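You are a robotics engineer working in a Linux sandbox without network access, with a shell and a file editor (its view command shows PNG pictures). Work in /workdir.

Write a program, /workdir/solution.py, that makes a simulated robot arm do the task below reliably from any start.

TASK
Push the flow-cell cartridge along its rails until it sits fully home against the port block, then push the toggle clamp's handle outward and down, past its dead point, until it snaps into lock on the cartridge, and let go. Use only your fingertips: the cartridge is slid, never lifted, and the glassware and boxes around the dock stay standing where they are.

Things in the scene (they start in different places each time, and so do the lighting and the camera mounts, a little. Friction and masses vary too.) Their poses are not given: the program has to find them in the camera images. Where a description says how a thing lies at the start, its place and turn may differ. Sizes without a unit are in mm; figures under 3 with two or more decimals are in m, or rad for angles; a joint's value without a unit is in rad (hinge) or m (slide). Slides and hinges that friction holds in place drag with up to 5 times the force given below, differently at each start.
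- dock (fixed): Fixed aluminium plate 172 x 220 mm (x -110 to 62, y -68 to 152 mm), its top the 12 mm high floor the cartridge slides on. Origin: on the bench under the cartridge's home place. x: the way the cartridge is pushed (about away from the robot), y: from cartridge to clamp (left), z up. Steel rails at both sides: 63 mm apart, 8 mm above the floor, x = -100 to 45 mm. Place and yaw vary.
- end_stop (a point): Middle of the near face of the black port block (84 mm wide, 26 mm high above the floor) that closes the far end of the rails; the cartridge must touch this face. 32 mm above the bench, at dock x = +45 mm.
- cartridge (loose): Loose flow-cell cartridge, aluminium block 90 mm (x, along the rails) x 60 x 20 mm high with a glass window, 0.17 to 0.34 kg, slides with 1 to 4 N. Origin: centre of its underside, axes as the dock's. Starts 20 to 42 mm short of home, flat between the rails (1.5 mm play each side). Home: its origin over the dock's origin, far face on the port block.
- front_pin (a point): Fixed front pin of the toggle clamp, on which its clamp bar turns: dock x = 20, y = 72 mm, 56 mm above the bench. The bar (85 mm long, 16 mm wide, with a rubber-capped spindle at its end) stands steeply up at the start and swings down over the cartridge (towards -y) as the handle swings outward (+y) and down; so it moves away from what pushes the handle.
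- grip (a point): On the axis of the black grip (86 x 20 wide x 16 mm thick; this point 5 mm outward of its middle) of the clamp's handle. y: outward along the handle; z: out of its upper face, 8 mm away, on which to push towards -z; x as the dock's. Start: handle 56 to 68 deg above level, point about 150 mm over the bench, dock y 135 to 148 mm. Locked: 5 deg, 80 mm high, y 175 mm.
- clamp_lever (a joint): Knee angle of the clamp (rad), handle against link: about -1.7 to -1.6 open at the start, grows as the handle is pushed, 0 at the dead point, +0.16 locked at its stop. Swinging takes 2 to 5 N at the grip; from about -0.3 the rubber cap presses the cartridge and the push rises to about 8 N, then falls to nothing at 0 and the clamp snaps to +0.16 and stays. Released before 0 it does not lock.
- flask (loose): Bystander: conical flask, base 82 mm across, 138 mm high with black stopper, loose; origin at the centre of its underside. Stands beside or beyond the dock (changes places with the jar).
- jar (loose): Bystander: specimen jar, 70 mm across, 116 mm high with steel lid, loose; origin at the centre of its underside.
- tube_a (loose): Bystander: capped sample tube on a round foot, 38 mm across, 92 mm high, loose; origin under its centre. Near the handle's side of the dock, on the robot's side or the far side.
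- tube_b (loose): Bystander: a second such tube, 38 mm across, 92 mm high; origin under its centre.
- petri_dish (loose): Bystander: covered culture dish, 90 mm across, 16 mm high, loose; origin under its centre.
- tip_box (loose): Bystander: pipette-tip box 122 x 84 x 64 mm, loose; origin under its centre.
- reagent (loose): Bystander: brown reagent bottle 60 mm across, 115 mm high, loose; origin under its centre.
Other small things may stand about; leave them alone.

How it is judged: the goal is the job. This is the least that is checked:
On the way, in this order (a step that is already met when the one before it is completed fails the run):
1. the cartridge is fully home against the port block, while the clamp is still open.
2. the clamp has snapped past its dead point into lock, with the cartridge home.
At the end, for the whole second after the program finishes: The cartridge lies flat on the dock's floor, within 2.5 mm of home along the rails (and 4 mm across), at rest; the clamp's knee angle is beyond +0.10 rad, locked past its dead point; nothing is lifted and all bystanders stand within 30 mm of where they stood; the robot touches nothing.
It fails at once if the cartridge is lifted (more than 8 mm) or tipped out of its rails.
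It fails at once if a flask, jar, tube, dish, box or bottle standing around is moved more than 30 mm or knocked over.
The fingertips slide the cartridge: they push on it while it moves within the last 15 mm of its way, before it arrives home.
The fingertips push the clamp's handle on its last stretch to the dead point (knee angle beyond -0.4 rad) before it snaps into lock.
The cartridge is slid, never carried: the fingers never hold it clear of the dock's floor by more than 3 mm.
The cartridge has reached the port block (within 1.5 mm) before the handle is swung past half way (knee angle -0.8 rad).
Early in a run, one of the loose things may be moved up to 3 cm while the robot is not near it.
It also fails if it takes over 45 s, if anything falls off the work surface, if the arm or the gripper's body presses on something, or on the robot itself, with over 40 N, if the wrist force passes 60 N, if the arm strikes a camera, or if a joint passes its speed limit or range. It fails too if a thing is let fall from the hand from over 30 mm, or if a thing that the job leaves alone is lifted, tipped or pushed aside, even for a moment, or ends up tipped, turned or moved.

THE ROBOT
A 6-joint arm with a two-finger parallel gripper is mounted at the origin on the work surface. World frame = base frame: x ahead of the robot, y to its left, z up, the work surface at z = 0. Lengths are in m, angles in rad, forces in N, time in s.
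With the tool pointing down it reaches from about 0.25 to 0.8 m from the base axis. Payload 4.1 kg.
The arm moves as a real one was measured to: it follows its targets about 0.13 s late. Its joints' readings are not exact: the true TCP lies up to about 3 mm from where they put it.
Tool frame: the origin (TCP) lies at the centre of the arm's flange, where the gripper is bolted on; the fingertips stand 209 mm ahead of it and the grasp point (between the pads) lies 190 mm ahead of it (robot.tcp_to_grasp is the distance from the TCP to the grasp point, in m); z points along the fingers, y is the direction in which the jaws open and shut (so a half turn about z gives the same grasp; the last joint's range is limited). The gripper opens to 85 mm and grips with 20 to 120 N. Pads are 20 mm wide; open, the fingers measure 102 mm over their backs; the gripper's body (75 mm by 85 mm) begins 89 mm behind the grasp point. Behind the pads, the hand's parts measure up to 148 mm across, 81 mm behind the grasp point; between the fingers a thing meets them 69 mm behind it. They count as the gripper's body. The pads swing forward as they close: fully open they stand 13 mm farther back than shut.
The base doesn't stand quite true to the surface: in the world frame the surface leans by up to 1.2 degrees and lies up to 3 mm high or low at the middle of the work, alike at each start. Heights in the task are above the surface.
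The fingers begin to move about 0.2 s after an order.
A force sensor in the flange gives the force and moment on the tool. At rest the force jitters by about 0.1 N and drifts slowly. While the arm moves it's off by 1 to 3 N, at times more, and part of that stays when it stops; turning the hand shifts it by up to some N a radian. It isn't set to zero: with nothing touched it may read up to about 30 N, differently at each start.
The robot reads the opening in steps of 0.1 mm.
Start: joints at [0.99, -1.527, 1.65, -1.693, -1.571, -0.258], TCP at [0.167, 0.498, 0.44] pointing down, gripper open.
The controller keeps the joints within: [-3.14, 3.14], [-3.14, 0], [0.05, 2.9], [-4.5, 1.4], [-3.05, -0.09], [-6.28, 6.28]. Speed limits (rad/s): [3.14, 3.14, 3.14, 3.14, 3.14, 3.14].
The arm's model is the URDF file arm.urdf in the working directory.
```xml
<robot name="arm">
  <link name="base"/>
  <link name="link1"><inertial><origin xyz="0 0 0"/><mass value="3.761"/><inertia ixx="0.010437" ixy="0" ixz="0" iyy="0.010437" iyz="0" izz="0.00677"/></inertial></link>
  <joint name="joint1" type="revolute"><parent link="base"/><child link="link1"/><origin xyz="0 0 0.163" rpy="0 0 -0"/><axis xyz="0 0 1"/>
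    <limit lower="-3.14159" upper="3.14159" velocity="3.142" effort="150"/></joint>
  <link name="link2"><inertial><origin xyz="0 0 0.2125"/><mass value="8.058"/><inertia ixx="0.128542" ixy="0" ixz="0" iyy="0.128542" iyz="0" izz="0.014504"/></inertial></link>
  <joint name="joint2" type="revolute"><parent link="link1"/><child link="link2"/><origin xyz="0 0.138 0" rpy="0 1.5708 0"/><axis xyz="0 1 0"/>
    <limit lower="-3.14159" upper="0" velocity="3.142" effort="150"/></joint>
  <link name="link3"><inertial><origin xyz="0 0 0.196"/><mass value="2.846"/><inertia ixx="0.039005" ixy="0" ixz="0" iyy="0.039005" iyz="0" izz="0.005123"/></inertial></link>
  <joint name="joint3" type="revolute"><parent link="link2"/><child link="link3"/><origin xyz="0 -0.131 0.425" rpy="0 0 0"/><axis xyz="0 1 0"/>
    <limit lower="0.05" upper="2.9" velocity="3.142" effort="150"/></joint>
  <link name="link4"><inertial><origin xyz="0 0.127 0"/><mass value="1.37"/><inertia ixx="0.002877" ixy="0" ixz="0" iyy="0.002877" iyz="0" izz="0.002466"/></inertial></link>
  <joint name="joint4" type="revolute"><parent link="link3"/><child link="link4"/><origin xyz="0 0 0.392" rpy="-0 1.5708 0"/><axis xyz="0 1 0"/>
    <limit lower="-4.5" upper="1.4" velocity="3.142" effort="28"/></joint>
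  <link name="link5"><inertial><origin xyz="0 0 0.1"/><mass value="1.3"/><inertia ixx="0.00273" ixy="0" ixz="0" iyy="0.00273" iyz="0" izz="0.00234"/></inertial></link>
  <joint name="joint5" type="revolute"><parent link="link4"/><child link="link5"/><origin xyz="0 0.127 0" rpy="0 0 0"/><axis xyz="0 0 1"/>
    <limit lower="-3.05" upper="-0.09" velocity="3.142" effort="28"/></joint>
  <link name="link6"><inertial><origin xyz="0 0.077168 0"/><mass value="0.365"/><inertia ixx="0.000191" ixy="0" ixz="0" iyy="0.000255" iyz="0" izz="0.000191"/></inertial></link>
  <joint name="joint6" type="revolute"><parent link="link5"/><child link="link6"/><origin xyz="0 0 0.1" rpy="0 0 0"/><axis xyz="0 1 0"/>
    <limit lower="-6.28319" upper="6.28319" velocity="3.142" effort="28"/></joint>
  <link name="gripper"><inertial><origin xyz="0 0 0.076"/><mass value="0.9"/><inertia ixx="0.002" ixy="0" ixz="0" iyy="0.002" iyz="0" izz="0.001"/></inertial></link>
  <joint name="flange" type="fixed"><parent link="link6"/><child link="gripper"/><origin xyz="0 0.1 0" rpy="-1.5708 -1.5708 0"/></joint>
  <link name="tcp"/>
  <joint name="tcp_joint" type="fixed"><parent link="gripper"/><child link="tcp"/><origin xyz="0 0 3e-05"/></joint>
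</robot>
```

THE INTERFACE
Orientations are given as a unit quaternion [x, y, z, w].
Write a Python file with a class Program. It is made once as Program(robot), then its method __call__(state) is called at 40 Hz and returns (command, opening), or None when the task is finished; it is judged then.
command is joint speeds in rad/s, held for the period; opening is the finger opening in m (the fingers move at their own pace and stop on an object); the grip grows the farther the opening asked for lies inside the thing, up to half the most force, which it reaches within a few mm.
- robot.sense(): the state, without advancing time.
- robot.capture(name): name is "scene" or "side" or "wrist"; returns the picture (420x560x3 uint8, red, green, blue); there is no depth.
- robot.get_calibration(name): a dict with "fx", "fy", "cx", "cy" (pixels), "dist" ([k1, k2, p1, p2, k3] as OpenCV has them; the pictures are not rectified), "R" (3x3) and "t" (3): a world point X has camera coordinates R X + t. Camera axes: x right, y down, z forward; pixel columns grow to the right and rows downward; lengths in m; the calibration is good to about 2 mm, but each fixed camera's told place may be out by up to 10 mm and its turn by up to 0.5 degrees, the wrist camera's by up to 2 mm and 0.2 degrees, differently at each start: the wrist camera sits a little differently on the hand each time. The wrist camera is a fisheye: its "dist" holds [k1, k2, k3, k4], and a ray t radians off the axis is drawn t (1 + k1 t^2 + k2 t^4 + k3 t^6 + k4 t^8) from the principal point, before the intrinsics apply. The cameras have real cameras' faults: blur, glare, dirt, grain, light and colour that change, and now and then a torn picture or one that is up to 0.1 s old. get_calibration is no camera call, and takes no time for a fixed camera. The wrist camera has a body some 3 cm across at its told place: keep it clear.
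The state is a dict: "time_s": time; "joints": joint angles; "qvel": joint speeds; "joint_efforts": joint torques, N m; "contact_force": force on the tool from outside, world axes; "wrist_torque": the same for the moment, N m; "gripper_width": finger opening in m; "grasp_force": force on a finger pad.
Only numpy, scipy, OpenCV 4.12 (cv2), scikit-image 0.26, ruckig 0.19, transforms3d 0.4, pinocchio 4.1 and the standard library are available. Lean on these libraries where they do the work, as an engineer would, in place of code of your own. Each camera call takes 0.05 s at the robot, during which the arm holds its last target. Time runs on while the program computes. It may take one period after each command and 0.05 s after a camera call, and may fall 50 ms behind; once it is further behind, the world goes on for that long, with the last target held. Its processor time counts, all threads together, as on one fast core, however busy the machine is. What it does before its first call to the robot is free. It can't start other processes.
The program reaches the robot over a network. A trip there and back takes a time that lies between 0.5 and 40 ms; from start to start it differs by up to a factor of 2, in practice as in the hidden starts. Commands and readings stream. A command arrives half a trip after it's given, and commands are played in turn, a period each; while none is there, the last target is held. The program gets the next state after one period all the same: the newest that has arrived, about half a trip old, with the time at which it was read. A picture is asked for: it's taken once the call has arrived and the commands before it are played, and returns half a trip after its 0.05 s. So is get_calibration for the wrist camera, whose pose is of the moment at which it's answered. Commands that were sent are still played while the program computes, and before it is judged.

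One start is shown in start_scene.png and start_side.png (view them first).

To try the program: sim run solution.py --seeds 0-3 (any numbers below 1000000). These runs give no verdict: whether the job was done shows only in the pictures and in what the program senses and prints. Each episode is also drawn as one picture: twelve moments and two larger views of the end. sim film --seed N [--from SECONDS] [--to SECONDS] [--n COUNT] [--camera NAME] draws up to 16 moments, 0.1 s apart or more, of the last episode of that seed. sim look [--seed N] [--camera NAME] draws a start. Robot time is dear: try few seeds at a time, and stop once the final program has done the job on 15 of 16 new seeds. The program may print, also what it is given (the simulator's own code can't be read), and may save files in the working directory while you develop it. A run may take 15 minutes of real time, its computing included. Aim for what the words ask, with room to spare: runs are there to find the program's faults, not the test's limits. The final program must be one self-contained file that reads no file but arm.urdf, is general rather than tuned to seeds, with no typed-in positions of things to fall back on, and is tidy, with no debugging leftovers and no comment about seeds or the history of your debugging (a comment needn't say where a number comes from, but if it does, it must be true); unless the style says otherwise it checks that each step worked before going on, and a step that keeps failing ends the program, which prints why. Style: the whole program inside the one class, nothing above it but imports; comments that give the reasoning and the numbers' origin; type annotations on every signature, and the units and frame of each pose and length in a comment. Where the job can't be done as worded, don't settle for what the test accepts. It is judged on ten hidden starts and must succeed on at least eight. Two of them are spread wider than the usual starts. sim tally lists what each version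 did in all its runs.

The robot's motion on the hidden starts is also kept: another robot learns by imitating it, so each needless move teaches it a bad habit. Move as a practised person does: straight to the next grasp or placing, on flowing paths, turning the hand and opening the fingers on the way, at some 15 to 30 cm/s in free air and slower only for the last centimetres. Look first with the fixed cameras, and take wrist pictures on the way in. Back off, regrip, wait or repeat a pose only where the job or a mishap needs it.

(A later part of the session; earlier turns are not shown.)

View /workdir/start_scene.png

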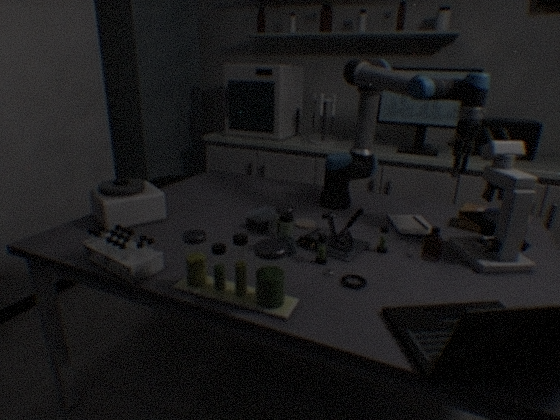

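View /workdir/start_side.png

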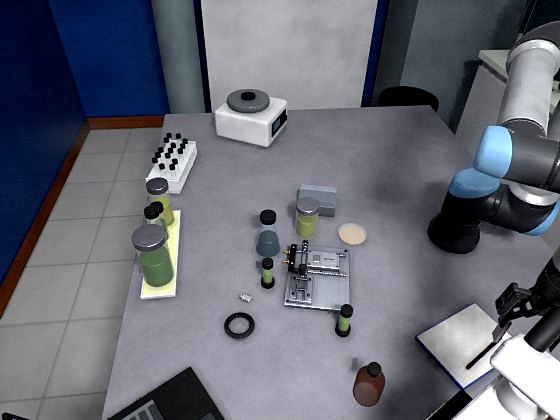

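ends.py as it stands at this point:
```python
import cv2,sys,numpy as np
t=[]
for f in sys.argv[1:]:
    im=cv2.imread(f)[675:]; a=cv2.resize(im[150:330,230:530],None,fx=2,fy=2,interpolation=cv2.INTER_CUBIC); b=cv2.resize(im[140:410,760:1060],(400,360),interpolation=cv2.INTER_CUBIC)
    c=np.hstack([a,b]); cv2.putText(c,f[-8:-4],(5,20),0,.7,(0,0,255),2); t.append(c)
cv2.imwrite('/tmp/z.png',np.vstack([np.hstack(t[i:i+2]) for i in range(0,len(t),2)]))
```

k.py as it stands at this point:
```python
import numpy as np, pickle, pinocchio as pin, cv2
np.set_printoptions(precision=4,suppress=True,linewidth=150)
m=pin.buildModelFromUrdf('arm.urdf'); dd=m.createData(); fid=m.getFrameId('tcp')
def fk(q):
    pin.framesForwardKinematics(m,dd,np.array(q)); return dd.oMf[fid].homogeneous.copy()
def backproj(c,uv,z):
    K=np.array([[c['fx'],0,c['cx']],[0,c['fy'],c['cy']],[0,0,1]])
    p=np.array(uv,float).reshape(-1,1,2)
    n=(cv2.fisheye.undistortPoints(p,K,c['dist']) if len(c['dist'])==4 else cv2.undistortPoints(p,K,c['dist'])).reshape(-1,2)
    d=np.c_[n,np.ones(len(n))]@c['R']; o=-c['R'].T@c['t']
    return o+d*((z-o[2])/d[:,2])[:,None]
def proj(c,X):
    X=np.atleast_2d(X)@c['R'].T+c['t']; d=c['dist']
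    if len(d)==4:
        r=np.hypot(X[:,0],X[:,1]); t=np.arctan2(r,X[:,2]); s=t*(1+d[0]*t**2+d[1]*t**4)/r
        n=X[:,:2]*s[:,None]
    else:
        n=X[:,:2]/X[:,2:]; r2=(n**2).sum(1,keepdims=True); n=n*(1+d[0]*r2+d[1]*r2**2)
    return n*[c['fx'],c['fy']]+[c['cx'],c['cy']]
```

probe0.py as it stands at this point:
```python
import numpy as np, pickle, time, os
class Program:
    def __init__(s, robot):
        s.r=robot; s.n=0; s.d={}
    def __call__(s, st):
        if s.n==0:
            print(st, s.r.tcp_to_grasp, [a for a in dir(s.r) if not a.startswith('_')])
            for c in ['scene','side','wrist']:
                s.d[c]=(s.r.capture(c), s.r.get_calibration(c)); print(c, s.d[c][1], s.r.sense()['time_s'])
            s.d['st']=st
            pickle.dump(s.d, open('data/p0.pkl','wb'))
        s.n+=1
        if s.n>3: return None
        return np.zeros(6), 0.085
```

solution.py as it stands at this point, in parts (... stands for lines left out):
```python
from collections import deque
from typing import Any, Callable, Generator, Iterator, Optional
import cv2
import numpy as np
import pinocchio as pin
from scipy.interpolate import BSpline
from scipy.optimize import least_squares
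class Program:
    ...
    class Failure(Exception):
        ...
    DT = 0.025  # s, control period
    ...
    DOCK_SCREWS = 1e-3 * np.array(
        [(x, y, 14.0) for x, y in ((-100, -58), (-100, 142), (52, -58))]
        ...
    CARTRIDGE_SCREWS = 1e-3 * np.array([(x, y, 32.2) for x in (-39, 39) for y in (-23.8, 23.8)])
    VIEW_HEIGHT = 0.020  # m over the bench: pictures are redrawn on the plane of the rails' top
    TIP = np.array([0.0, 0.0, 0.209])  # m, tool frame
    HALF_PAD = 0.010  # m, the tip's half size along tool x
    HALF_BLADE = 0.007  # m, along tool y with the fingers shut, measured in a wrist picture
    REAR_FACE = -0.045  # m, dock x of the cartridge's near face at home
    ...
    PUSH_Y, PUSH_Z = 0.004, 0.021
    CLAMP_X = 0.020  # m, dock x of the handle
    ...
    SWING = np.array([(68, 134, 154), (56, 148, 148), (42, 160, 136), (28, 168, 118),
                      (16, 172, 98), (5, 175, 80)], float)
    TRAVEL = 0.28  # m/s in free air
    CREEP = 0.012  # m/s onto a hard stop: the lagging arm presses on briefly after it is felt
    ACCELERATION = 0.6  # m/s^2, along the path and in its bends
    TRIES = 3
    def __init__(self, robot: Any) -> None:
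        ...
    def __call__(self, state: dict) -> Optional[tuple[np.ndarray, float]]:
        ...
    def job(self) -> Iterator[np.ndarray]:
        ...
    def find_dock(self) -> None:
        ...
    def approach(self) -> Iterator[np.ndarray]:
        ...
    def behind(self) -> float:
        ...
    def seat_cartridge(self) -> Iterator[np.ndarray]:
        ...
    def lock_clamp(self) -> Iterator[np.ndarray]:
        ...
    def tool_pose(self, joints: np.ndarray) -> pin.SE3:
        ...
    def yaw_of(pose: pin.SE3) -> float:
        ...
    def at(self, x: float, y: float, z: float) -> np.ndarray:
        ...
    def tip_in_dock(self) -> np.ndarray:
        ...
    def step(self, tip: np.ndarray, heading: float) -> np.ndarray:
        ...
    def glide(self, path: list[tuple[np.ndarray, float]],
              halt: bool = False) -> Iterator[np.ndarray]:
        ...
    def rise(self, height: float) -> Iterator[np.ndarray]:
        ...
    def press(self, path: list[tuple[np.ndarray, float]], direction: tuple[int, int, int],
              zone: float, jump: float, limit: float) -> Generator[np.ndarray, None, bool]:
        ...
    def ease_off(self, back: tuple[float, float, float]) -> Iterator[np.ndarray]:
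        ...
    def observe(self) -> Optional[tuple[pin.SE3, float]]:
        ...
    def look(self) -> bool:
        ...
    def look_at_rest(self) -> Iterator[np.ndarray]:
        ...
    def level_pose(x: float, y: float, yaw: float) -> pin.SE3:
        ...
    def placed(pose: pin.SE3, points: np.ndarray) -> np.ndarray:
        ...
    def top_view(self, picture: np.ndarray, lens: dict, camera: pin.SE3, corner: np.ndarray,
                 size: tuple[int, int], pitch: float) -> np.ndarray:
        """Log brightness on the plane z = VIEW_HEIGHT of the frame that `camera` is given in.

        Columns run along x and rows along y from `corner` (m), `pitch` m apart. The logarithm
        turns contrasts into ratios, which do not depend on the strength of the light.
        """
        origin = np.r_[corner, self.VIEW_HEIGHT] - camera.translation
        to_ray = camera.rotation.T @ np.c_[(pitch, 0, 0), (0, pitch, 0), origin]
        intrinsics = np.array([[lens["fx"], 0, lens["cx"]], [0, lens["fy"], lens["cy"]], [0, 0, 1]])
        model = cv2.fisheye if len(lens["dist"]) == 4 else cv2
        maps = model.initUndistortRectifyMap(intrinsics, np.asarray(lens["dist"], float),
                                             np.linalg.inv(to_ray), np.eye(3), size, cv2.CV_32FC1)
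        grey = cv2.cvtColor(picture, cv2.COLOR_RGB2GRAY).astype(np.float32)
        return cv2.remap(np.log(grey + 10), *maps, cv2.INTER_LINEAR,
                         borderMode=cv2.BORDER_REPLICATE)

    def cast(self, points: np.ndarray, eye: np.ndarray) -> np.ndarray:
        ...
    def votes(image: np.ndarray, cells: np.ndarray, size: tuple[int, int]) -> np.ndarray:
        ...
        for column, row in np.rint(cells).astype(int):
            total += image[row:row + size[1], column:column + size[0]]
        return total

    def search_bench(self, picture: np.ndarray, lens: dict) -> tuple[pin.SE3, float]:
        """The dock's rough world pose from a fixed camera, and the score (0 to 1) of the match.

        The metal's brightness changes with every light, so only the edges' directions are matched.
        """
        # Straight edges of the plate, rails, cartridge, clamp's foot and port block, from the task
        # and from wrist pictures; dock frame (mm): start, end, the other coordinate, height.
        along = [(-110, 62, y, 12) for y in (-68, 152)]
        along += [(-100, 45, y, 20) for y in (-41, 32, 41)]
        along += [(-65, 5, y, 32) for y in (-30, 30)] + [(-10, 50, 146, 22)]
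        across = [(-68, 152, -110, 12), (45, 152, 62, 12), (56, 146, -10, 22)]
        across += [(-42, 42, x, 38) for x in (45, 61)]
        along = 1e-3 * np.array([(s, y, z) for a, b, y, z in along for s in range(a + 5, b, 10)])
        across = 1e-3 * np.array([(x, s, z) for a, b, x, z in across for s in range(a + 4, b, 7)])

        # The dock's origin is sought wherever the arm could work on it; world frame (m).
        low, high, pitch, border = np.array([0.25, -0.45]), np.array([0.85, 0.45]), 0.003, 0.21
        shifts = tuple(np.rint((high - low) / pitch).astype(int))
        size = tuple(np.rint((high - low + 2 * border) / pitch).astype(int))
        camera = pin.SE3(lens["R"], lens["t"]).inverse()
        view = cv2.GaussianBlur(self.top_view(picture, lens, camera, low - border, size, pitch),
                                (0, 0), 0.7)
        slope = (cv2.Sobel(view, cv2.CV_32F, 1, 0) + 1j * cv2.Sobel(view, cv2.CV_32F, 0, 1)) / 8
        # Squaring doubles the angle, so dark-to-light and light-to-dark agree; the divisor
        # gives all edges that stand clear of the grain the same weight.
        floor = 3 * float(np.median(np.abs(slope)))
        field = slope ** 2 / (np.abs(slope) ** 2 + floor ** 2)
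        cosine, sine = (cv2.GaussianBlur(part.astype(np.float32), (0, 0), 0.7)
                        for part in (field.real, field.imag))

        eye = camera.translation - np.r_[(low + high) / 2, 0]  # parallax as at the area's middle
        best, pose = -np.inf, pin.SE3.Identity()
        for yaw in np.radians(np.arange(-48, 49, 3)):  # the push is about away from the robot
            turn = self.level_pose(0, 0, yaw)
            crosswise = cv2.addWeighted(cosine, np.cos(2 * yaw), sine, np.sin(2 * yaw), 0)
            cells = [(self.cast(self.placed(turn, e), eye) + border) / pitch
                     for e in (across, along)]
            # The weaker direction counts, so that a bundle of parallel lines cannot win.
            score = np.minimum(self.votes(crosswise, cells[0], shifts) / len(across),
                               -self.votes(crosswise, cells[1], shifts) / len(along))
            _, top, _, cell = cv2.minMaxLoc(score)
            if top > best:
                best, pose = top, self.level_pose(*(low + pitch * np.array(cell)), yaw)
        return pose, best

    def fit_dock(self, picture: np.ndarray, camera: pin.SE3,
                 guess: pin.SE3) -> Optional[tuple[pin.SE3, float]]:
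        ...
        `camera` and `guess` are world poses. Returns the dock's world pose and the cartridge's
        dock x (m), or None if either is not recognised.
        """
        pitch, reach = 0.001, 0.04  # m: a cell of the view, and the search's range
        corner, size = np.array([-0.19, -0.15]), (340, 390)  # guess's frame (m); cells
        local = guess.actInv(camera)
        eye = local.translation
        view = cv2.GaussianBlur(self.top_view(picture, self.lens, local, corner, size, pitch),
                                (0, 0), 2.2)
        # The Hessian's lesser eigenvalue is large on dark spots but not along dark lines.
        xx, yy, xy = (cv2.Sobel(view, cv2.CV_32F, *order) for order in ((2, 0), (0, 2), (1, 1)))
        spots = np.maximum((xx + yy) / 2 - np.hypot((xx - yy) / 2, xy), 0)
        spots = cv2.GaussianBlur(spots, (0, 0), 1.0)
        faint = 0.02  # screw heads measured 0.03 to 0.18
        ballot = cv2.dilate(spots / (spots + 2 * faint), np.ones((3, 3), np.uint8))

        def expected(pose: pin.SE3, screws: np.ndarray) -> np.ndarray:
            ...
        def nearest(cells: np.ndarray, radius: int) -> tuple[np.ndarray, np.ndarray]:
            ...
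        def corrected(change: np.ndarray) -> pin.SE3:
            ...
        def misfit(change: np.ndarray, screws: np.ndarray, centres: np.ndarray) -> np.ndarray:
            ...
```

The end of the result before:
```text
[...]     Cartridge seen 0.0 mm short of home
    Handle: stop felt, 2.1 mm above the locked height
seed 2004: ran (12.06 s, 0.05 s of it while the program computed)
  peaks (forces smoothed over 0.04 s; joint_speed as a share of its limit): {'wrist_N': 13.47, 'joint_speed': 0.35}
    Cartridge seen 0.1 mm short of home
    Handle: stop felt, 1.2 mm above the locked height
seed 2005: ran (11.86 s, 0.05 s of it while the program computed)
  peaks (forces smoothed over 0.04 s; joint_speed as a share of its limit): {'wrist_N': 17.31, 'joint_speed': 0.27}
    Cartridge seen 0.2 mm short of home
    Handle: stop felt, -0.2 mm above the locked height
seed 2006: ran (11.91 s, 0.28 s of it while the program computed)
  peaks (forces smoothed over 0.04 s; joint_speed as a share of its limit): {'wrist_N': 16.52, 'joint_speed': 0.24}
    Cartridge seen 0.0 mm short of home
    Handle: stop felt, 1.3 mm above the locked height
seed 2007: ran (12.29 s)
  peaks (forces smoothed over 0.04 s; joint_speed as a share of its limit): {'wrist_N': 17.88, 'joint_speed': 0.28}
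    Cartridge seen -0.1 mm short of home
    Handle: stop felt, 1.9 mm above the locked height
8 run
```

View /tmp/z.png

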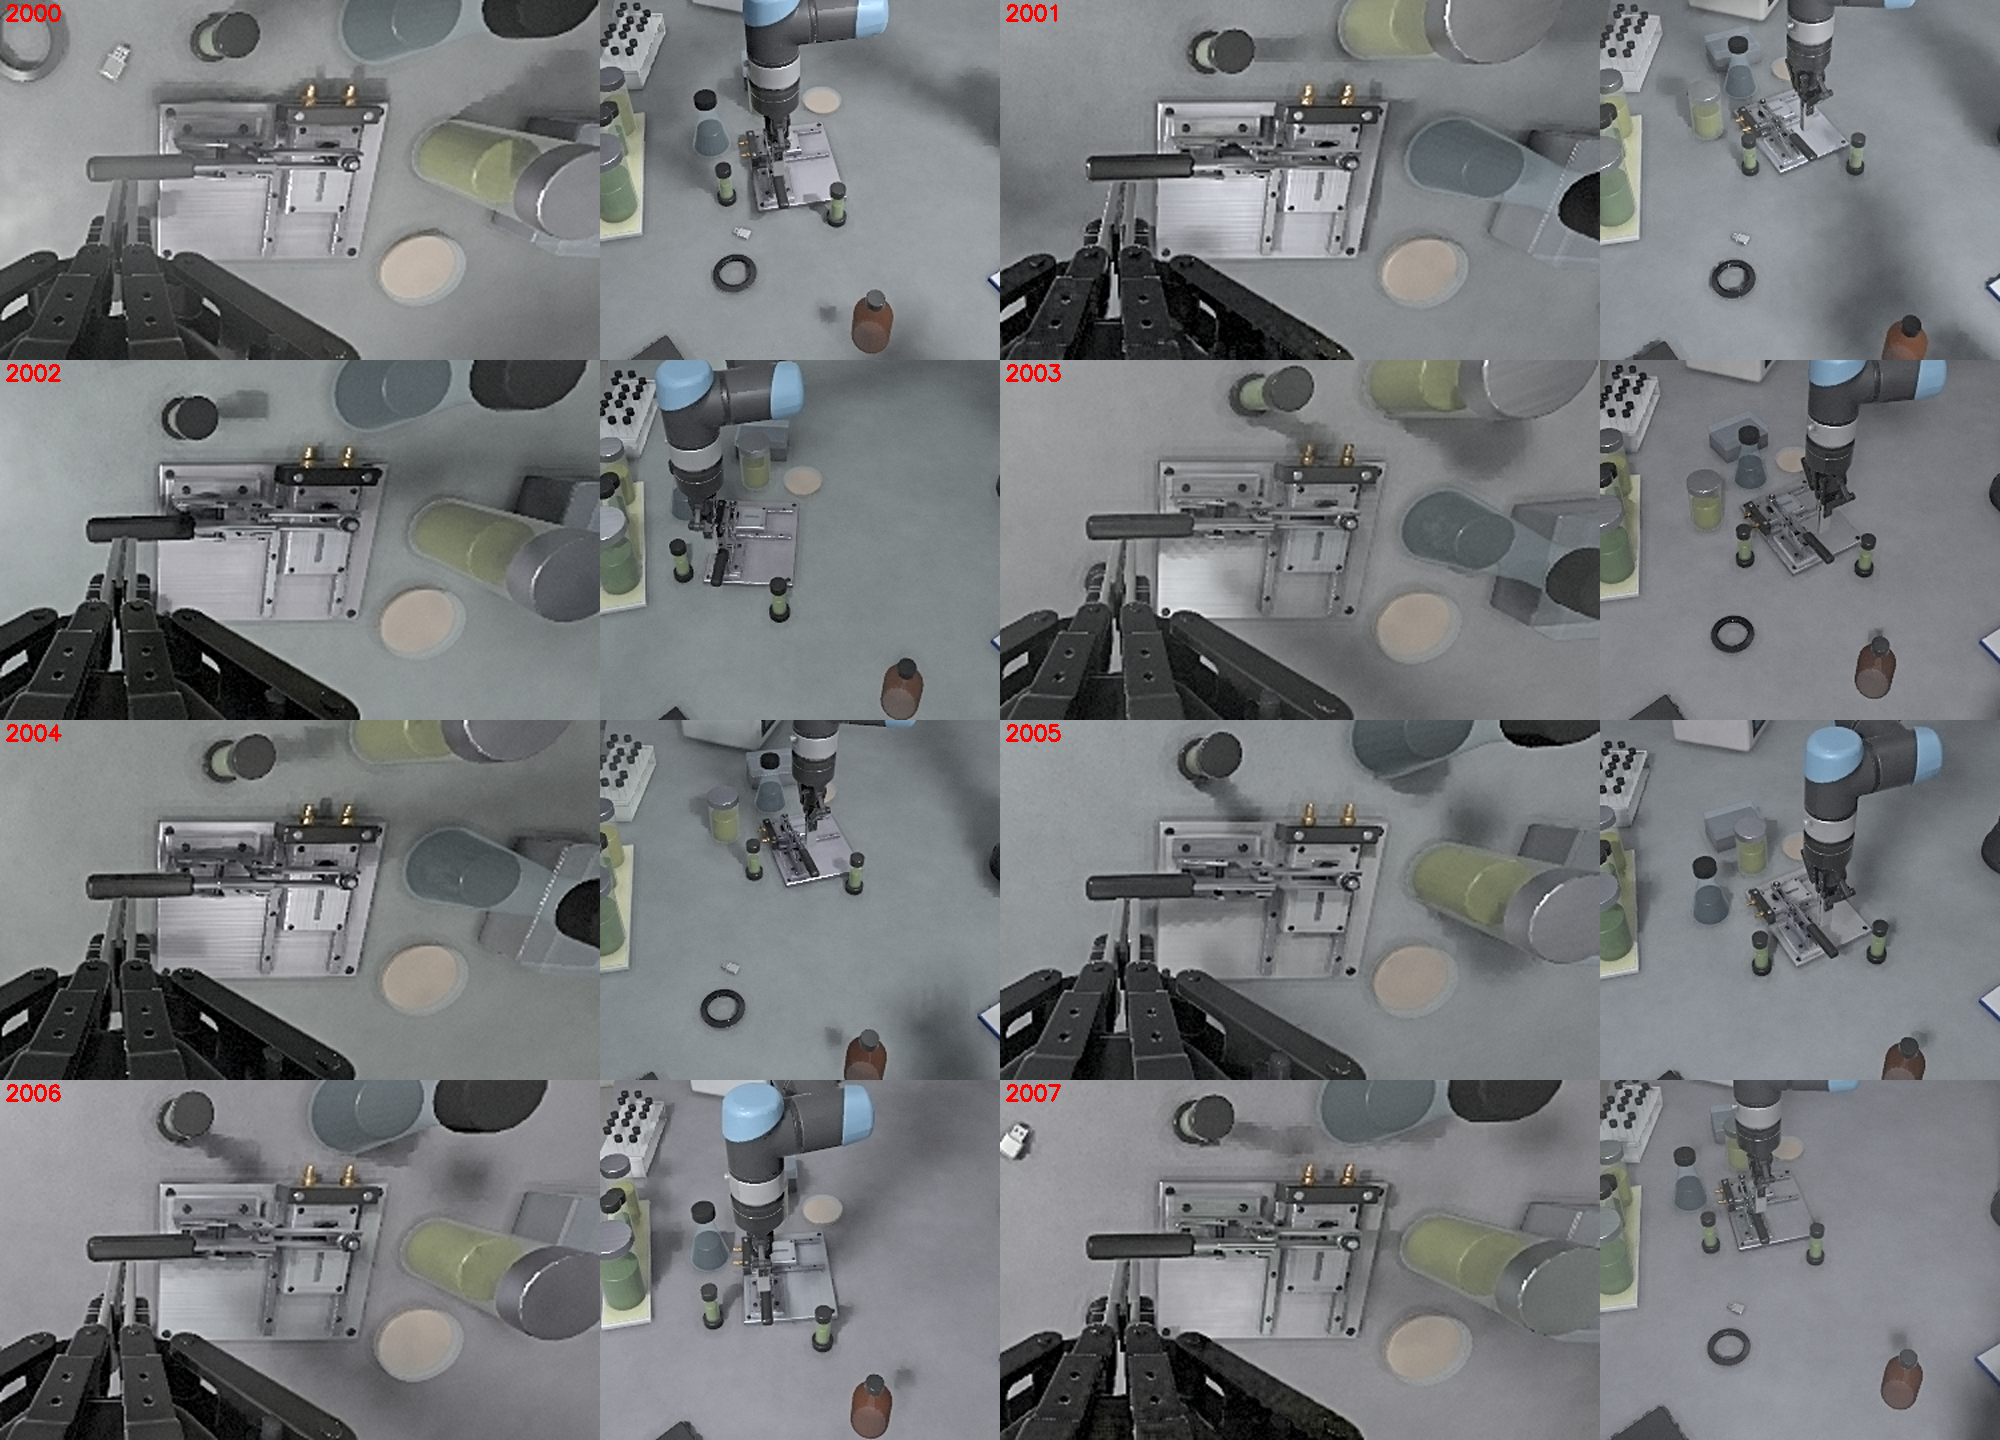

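```bash
cd /workdir; sim run solution.py --seeds 2008-2015 | grep -v -e printed -e drawn; python3 ends.py pics/film_*_200[89].png pics/film_*_201?.png; sim tally
```

View /tmp/z.png

```text
seed 2008: ran (12.04 s, 0.23 s of it while the program computed)
  peaks (forces smoothed over 0.04 s; joint_speed as a share of its limit): {'wrist_N': 17.85, 'joint_speed': 0.23}
    Cartridge seen 0.0 mm short of home
    Handle: stop felt, -0.7 mm above the locked height
seed 2009: ran (12.65 s, 0.41 s of it while the program computed)
  peaks (forces smoothed over 0.04 s; joint_speed as a share of its limit): {'wrist_N': 19.04, 'joint_speed': 0.28}
    Cartridge seen -0.2 mm short of home
    Handle: stop felt, -0.4 mm above the locked height
seed 2010: ran (11.53 s, 0.29 s of it while the program computed)
  peaks (forces smoothed over 0.04 s; joint_speed as a share of its limit): {'wrist_N': 17.39, 'joint_speed': 0.27}
    Cartridge seen -0.1 mm short of home
    Handle: stop felt, 1.4 mm above the locked height
seed 2011: ran (12.18 s, 0.33 s of it while the program computed)
  peaks (forces smoothed over 0.04 s; joint_speed as a share of its limit): {'wrist_N': 21.05, 'joint_speed': 0.35}
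    Cartridge seen 0.2 mm short of home
    Handle: stop felt, 1.7 mm above the locked height
seed 2012: ran (12.62 s, 0.45 s of it while the program computed)
  peaks (forces smoothed over 0.04 s; joint_speed as a share of its limit): {'wrist_N': 20.99, 'joint_speed': 0.33}
    Cartridge seen 0.2 mm short of home
    Handle: stop felt, -0.4 mm above the locked height
seed 2013: ran (12.57 s, 0.29 s of it while the program computed)
  peaks (forces smoothed over 0.04 s; joint_speed as a share of its limit): {'wrist_N': 11.88, 'joint_speed': 0.3}
    Cartridge seen 0.2 mm short of home
    Handle: stop felt, 1.5 mm above the locked height
seed 2014: ran (11.35 s, 0.19 s of it while the program computed)
  peaks (forces smoothed over 0.04 s; joint_speed as a share of its limit): {'wrist_N': 16.42, 'joint_speed': 0.24}
    Cartridge seen 0.2 mm short of home
    Handle: stop felt, 2.3 mm above the locked height
seed 2015: ran (6.77 s, 0.59 s of it while the program computed)
  peaks (forces smoothed over 0.04 s; joint_speed as a share of its limit): {'wrist_N': 1.41, 'joint_speed': 0.29}
    Stopped: the wrist camera does not show the dock and the cartridge
8 run
version 1, probe0.py: 1 runs, on seeds 1; peak wrist force 0 N, highest fall 0 mm
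version 2, probe1.py: 1 runs, on seeds 1; peak wrist force 2 N, highest fall 0 mm
version 3, dev.py: 1 runs, on seeds 1; peak wrist force 15 N, highest fall 0 mm
version 4, dev.py: 4 runs, on seeds 4,17,25,31; peak wrist force 15 N, highest fall 0 mm, largest shift of a thing to be left alone 0 mm
version 5, devf.py: 1 runs, on seeds 8; peak wrist force 24 N, highest fall 0 mm, largest shift of a thing to be left alone 0 mm
version 6, solution.py: 10 runs, on seeds 1000-1009; peak wrist force 22 N, highest fall 0 mm, largest shift of a thing to be left alone 0 mm
version 7, dev.py: 1 runs, on seeds 1006; peak wrist force 18 N, highest fall 0 mm, largest shift of a thing to be left alone 0 mm
version 8, solution.py as it stands: 16 runs, on seeds 2000-2015; peak wrist force 21 N, highest fall 0 mm
```

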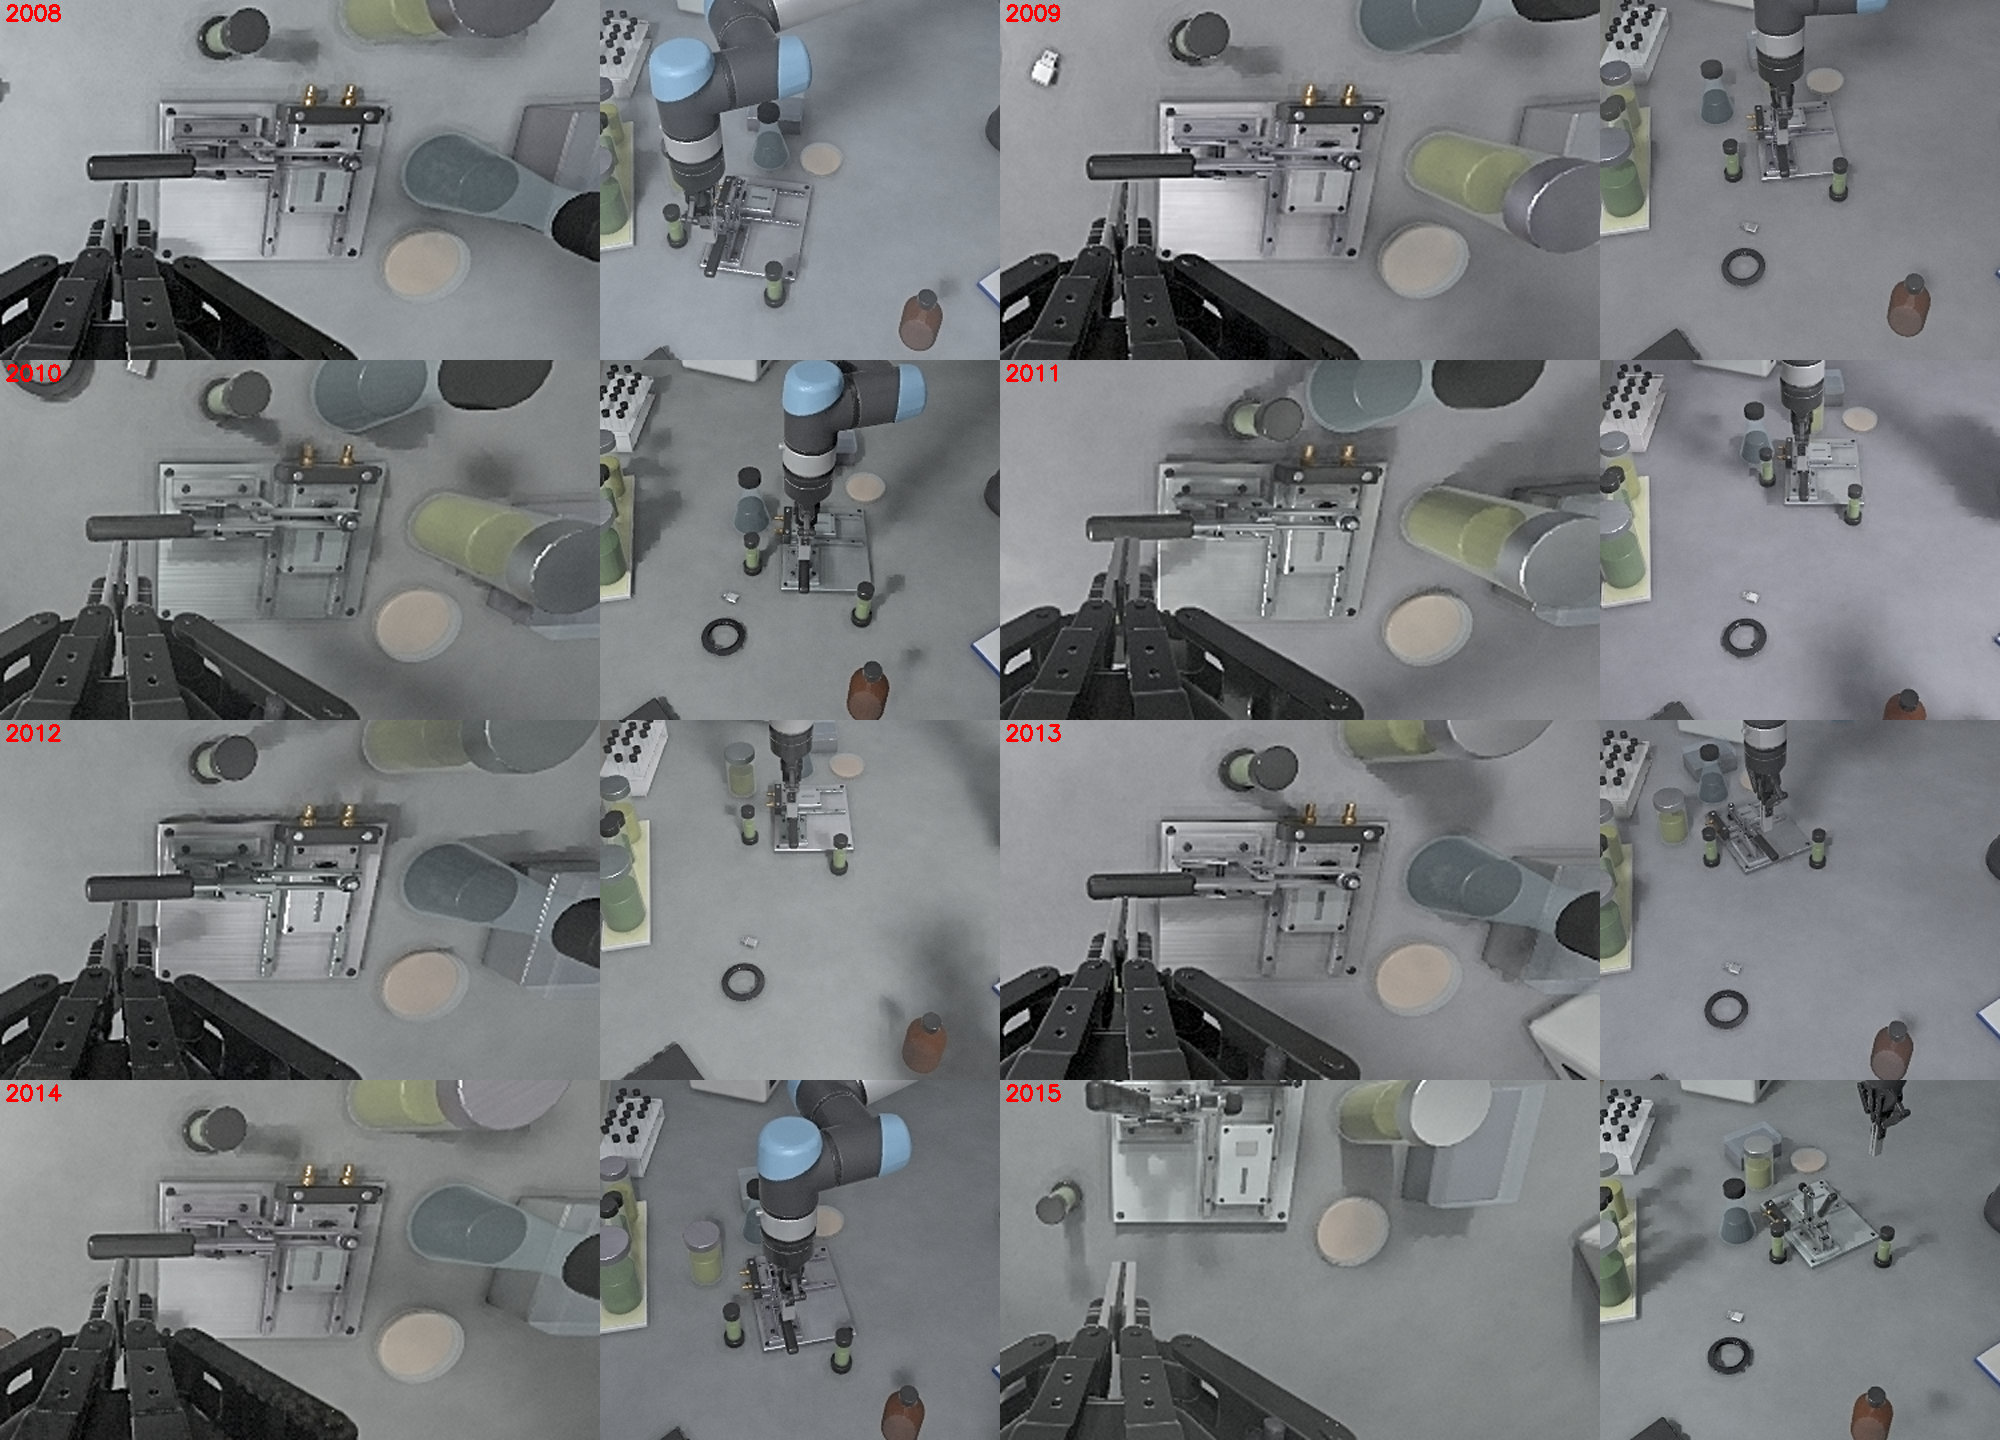

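```bash
cd /workdir; for s in $(seq 2000 2015) $(seq 1000 1009); do f=$(sim look --seed $s --camera side | awk '{print $2}'); mv $f looks/side_$s.png; done
cat > t_side2.py <<'E'
from k import *
import glob,sys
src=open(sys.argv[1]).read().replace("            _, top, _, cell = cv2.minMaxLoc(score)\n","            _, top, _, cell = cv2.minMaxLoc(score); self.S.append(score)\n")
exec(src);p=Program.__new__(Program); cal=pickle.load(open('data/p0.pkl','rb'))['side'][1]
R=[]
for f in sorted(glob.glob('looks/side_*')):
    p.S=[];T,sc=p.search_bench(cv2.imread(f)[:,:,::-1].copy(),cal);S=np.array(p.S).max(0)
    j,i=np.unravel_index(S.argmax(),S.shape);S[max(j-13,0):j+14,max(i-13,0):i+14]=-9;j2,i2=np.unravel_index(S.argmax(),S.shape)
    R.append((round(np.degrees(p.yaw_of(T))),f[11:-4],T.translation[:2],round(sc,2),round(float(S.max()),2),(int(i2-i)*3,int(j2-j)*3)))
for r in sorted(R,key=lambda r:r[0]): print(*r)
E
python3 t_side2.py solution.py; python3 -c "
import cv2;cv2.imwrite('/tmp/z.png',cv2.resize(cv2.imread('looks/side_2015.png')[130:290,200:400],None,fx=6,fy=6,interpolation=cv2.INTER_CUBIC))"
```

View /tmp/z.png

```text
-21 0 [ 0.577 -0.177] 0.51 0.2 (-294, 573)
-21 11 [0.511 0.051] 0.51 0.18 (-75, -195)
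-21 18 [ 0.439 -0.099] 0.5 0.26 (45, -3)
-21 2 [ 0.544 -0.075] 0.5 0.2 (-162, 459)
-21 2008 [0.61 0.09] 0.44 0.19 (-42, 24)
-21 21 [ 0.436 -0.102] 0.48 0.19 (30, 75)
-18 10 [ 0.475 -0.153] 0.54 0.24 (27, 87)
-18 15 [ 0.547 -0.027] 0.52 0.21 (39, 84)
-18 19 [0.481 0.12 ] 0.52 0.22 (-96, -210)
-18 28 [0.481 0.108] 0.49 0.25 (-231, 267)
-18 4 [ 0.616 -0.027] 0.39 0.17 (-297, 414)
-15 1000 [ 0.571 -0.177] 0.53 0.24 (-264, 594)
-15 1006 [ 0.499 -0.171] 0.45 0.24 (18, 81)
-15 23 [ 0.631 -0.144] 0.43 0.2 (21, 81)
-15 40 [0.451 0.084] 0.44 0.22 (39, 105)
-12 1007 [ 0.517 -0.096] 0.37 0.2 (-63, -198)
-12 12 [0.529 0.012] 0.41 0.22 (-42, 3)
-12 13 [ 0.613 -0.015] 0.47 0.22 (-42, 6)
-12 2002 [ 0.613 -0.012] 0.49 0.23 (27, 108)
-12 2010 [0.472 0.033] 0.51 0.23 (42, 3)
-9 2011 [ 0.433 -0.195] 0.48 0.24 (-42, 6)
-9 2012 [ 0.448 -0.237] 0.44 0.26 (-66, 630)
-9 27 [ 0.448 -0.021] 0.42 0.19 (42, -3)
-9 29 [0.571 0.024] 0.55 0.19 (-9, -219)
-9 33 [ 0.613 -0.024] 0.45 0.19 (15, 87)
-9 39 [ 0.463 -0.003] 0.49 0.18 (-36, -129)
-9 7 [0.517 0.102] 0.49 0.21 (-42, 6)
-6 1002 [ 0.565 -0.12 ] 0.46 0.31 (-42, 0)
-6 1009 [ 0.589 -0.09 ] 0.46 0.21 (15, 93)
-6 2009 [ 0.508 -0.117] 0.44 0.24 (-48, 6)
-6 25 [ 0.391 -0.183] 0.36 0.21 (-42, 3)
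-6 36 [ 0.469 -0.177] 0.43 0.23 (-51, 9)
-6 5 [0.583 0.075] 0.45 0.21 (-42, 6)
-6 6 [ 0.508 -0.057] 0.39 0.2 (48, 129)
-3 1004 [ 0.532 -0.216] 0.37 0.23 (-42, 3)
-3 16 [ 0.535 -0.192] 0.45 0.24 (-63, -111)
-3 2006 [0.556 0.042] 0.44 0.23 (-42, -3)
-3 32 [ 0.628 -0.009] 0.43 0.27 (-42, 0)
0 17 [ 0.64  -0.165] 0.37 0.18 (-42, 6)
0 20 [ 0.556 -0.123] 0.43 0.25 (-42, 0)
0 2000 [ 0.538 -0.042] 0.49 0.22 (-42, 6)
0 24 [ 0.469 -0.177] 0.36 0.25 (-96, 552)
3 1003 [ 0.469 -0.204] 0.38 0.24 (-123, 564)
3 2014 [0.547 0.096] 0.45 0.21 (12, 111)
3 3 [ 0.613 -0.132] 0.46 0.24 (-267, 477)
3 30 [ 0.589 -0.141] 0.4 0.23 (-42, -3)
3 31 [ 0.529 -0.219] 0.38 0.23 (-201, 564)
3 34 [ 0.475 -0.021] 0.41 0.21 (-48, -3)
3 38 [ 0.541 -0.144] 0.4 0.25 (-42, -3)
6 1005 [ 0.451 -0.039] 0.44 0.21 (15, 117)
6 2004 [ 0.487 -0.147] 0.3 0.21 (-45, -6)
6 2007 [ 0.574 -0.156] 0.43 0.27 (-42, -3)
6 22 [ 0.598 -0.084] 0.43 0.22 (-42, -3)
6 37 [ 0.49  -0.153] 0.38 0.18 (-45, -3)
9 26 [ 0.595 -0.075] 0.52 0.23 (-9, 120)
9 9 [ 0.532 -0.123] 0.35 0.21 (-12, 126)
12 8 [0.433 0.018] 0.33 0.19 (-39, 387)
15 1001 [ 0.499 -0.132] 0.37 0.22 (-21, 111)
15 14 [ 0.481 -0.192] 0.39 0.24 (-27, 120)
15 35 [0.481 0.018] 0.33 0.22 (-21, 114)
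18 2013 [ 0.601 -0.204] 0.34 0.22 (-42, -18)
21 1 [0.604 0.132] 0.39 0.25 (-36, 111)
21 1008 [ 0.559 -0.081] 0.31 0.23 (-36, 117)
21 2001 [ 0.538 -0.135] 0.33 0.21 (-114, 570)
21 2003 [ 0.535 -0.03 ] 0.31 0.21 (-30, 120)
21 2005 [0.532 0.045] 0.4 0.29 (-30, 114)
21 2015 [0.451 0.021] 0.27 0.25 (27, -111)
```

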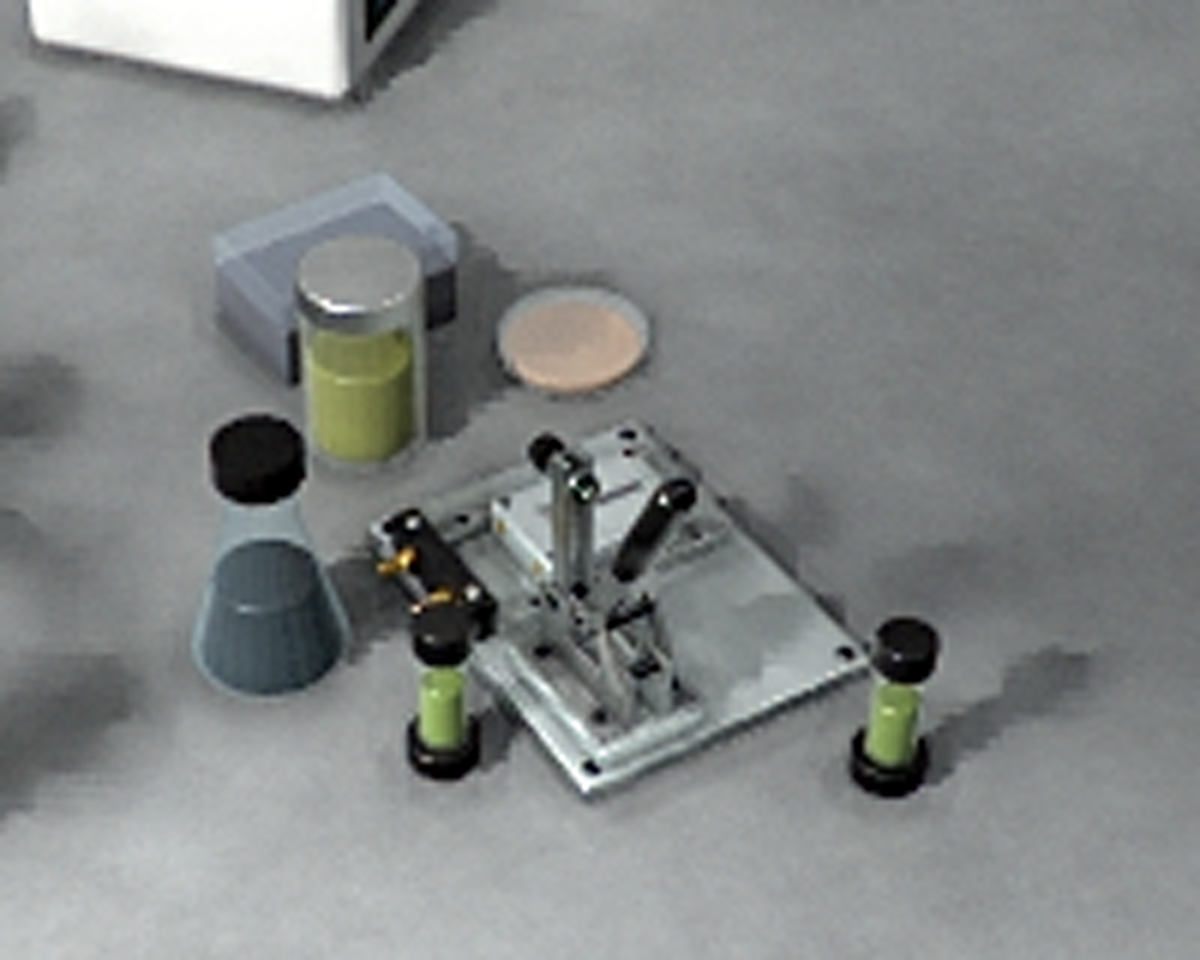

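```bash
cd /workdir; cp solution.py old/sol_v2.py; python3 - <<'E'
s=open('solution.py').read()
def rep(a,b):
    global s
    assert s.count(a)==1,a
    s=s.replace(a,b)
rep('''        """Log brightness on the plane z = VIEW_HEIGHT of the frame that `camera` is given in.
''','''        """Log colours on the plane z = VIEW_HEIGHT of the frame that `camera` is given in.
''')
rep('''        grey = cv2.cvtColor(picture, cv2.COLOR_RGB2GRAY).astype(np.float32)
        return cv2.remap(np.log(grey + 10), *maps, cv2.INTER_LINEAR,
''','''        return cv2.remap(np.log(picture.astype(np.float32) + 10), *maps, cv2.INTER_LINEAR,
''')
rep('''        view = cv2.GaussianBlur(self.top_view(picture, self.lens, local, corner, size, pitch),
                                (0, 0), 2.2)
''','''        grey = cv2.cvtColor(picture, cv2.COLOR_RGB2GRAY)
        view = cv2.GaussianBlur(self.top_view(grey, self.lens, local, corner, size, pitch),
                                (0, 0), 2.2)
''')
rep('''        view = cv2.GaussianBlur(self.top_view(picture, lens, camera, low - border, size, pitch),
                                (0, 0), 0.7)
''','''        colours = self.top_view(picture, lens, camera, low - border, size, pitch)
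        view = cv2.GaussianBlur(cv2.cvtColor(colours, cv2.COLOR_RGB2GRAY), (0, 0), 0.7)
''')
rep('''        The metal's brightness changes with every light, so only the edges' directions are matched.
''','''        The metal's brightness changes with every light, so its edges are matched by direction
        only. When the dock is turned left the clamp hides many of them, but then the black port
        block and its two brass barbs are in full view; so these count as well.
''')
rep('''
        # The dock's origin is sought''','''        block = 1e-3 * np.array([(53, y, 36) for y in (-38, -20, -10, 0, 10, 20, 38)])
        barbs = 1e-3 * np.array([(70, y, 24) for y in (-18, 18)])

        # The dock's origin is sought''')
rep('''
        eye = camera.translation - np''','''
        def standing_out(image: np.ndarray, ground: int, half: float) -> np.ndarray:
            """Excess over the mean of `ground` cells square, 0 to 1; `half` of it gives 0.5."""
            excess = cv2.GaussianBlur(image, (0, 0), 1.0) - cv2.blur(image, (ground, ground))
            excess = np.maximum(cv2.dilate(excess, np.ones((3, 3), np.uint8)), 0) ** 2
            return excess / (excess + half ** 2)

        black = standing_out(-view, 25, 0.4)
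        brass = standing_out(colours[..., 0] - colours[..., 2], 9, 0.2)  # red over blue

        eye = camera.translation - np''')
a=s.index("            cells = [(self.cast(self.placed(turn"); b=s.index("            _, top, _, cell = cv2.minMaxLoc(score)")
s=s[:a]+'''            cues = [self.votes(image, (self.cast(self.placed(turn, points), eye) + border) / pitch,
                               shifts) / len(points)
                    for image, points in ((crosswise, across), (-crosswise, along),
                                          (black, block), (brass, barbs))]
            # Of each pair the weaker counts, so that neither a bundle of parallel lines nor
            # some other dark or orange thing can win.
            score = 0.7 * np.minimum(*cues[:2]) + 0.3 * np.minimum(*cues[2:])
'''+s[b:]
open('solution.py','w').write(s)
E
python3 t_side2.py old/sol_v2.py > /tmp/a.txt; time python3 t_side2.py solution.py > /tmp/b.txt; cat /tmp/b.txt
```

```text
-21 0 [ 0.577 -0.177] 0.46 0.18 (-231, 543)
-21 11 [0.508 0.045] 0.6 0.2 (-3, -42)
-21 15 [ 0.547 -0.027] 0.59 0.22 (-255, 402)
-21 18 [ 0.439 -0.099] 0.49 0.19 (72, 105)
-21 19 [0.487 0.12 ] 0.61 0.23 (-108, 258)
-21 2 [ 0.544 -0.075] 0.57 0.24 (-159, 423)
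-21 2008 [0.61 0.09] 0.55 0.23 (-273, 324)
-21 21 [ 0.436 -0.102] 0.59 0.24 (63, -210)
-18 10 [ 0.475 -0.153] 0.63 0.28 (-135, 516)
-18 28 [0.481 0.108] 0.56 0.23 (-99, 267)
-18 4 [ 0.616 -0.027] 0.43 0.3 (-291, 417)
-18 40 [0.448 0.084] 0.57 0.22 (-3, -45)
-15 1000 [ 0.571 -0.177] 0.59 0.32 (-234, 582)
-15 1006 [ 0.496 -0.183] 0.55 0.26 (-9, -42)
-15 2012 [ 0.442 -0.24 ] 0.49 0.25 (0, -42)
-15 23 [ 0.628 -0.162] 0.42 0.2 (-294, 507)
-12 1007 [ 0.514 -0.096] 0.45 0.2 (-99, 528)
-12 12 [0.52  0.012] 0.52 0.29 (-177, 393)
-12 13 [ 0.613 -0.015] 0.59 0.23 (63, 108)
-12 2002 [ 0.613 -0.012] 0.6 0.31 (-282, 387)
-12 2010 [0.472 0.033] 0.53 0.25 (-90, 339)
-12 33 [ 0.61  -0.027] 0.54 0.21 (-207, 417)
-9 1009 [ 0.589 -0.09 ] 0.55 0.23 (-192, 480)
-9 16 [ 0.538 -0.195] 0.54 0.29 (-189, 582)
-9 2011 [ 0.433 -0.195] 0.54 0.24 (-81, 594)
-9 27 [ 0.448 -0.024] 0.52 0.18 (0, -42)
-9 29 [0.571 0.024] 0.6 0.2 (3, -45)
-9 39 [ 0.463 -0.003] 0.59 0.21 (3, -42)
-9 5 [0.574 0.075] 0.46 0.19 (54, 111)
-9 7 [0.517 0.102] 0.59 0.2 (-186, 252)
-6 1002 [ 0.565 -0.12 ] 0.49 0.25 (-42, 0)
-6 2006 [0.559 0.039] 0.47 0.19 (-42, 0)
-6 25 [ 0.391 -0.183] 0.51 0.25 (-90, 513)
-6 32 [ 0.622 -0.009] 0.55 0.23 (-297, 420)
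-6 36 [ 0.469 -0.18 ] 0.55 0.27 (-129, 591)
-6 6 [ 0.508 -0.06 ] 0.52 0.29 (-87, 486)
-3 1004 [ 0.526 -0.216] 0.48 0.23 (-192, 579)
-3 17 [ 0.637 -0.165] 0.51 0.22 (-69, -279)
-3 2009 [ 0.511 -0.12 ] 0.55 0.23 (-201, 462)
-3 24 [ 0.469 -0.18 ] 0.49 0.29 (-87, 555)
0 1003 [ 0.463 -0.213] 0.48 0.24 (-69, 519)
0 20 [ 0.556 -0.123] 0.57 0.33 (-213, 531)
0 2000 [ 0.538 -0.042] 0.59 0.26 (-117, 453)
0 30 [ 0.589 -0.141] 0.5 0.24 (-195, 480)
0 31 [ 0.523 -0.237] 0.36 0.21 (-195, 582)
3 2014 [0.547 0.096] 0.56 0.25 (-207, 294)
3 22 [ 0.595 -0.087] 0.54 0.24 (-153, 534)
3 3 [ 0.616 -0.15 ] 0.57 0.32 (-261, 498)
3 34 [ 0.475 -0.021] 0.55 0.22 (15, -42)
3 38 [ 0.541 -0.144] 0.51 0.22 (-201, 492)
6 1005 [ 0.451 -0.039] 0.58 0.3 (-108, 486)
6 2004 [ 0.478 -0.15 ] 0.47 0.23 (-75, 555)
6 2007 [ 0.577 -0.156] 0.54 0.2 (-45, -3)
6 37 [ 0.49  -0.153] 0.53 0.24 (-99, 594)
9 26 [ 0.595 -0.075] 0.57 0.17 (-45, -15)
9 9 [ 0.532 -0.123] 0.48 0.19 (-192, 498)
12 14 [ 0.472 -0.195] 0.44 0.18 (-18, 123)
12 8 [0.433 0.018] 0.43 0.18 (39, -72)
15 1001 [ 0.502 -0.132] 0.52 0.3 (-147, 480)
15 2015 [ 0.478 -0.09 ] 0.37 0.25 (-99, 495)
15 35 [0.481 0.018] 0.46 0.17 (-132, 381)
18 2013 [ 0.598 -0.207] 0.49 0.24 (-243, 591)
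21 1 [0.604 0.132] 0.44 0.27 (-258, 288)
21 1008 [ 0.559 -0.081] 0.46 0.2 (-216, 438)
21 2001 [ 0.535 -0.138] 0.4 0.22 (-174, 579)
21 2003 [ 0.535 -0.03 ] 0.44 0.2 (27, 69)
21 2005 [0.532 0.045] 0.52 0.26 (-183, 342)

real	0m16.876s
user	0m16.118s
sys	0m0.599s
```

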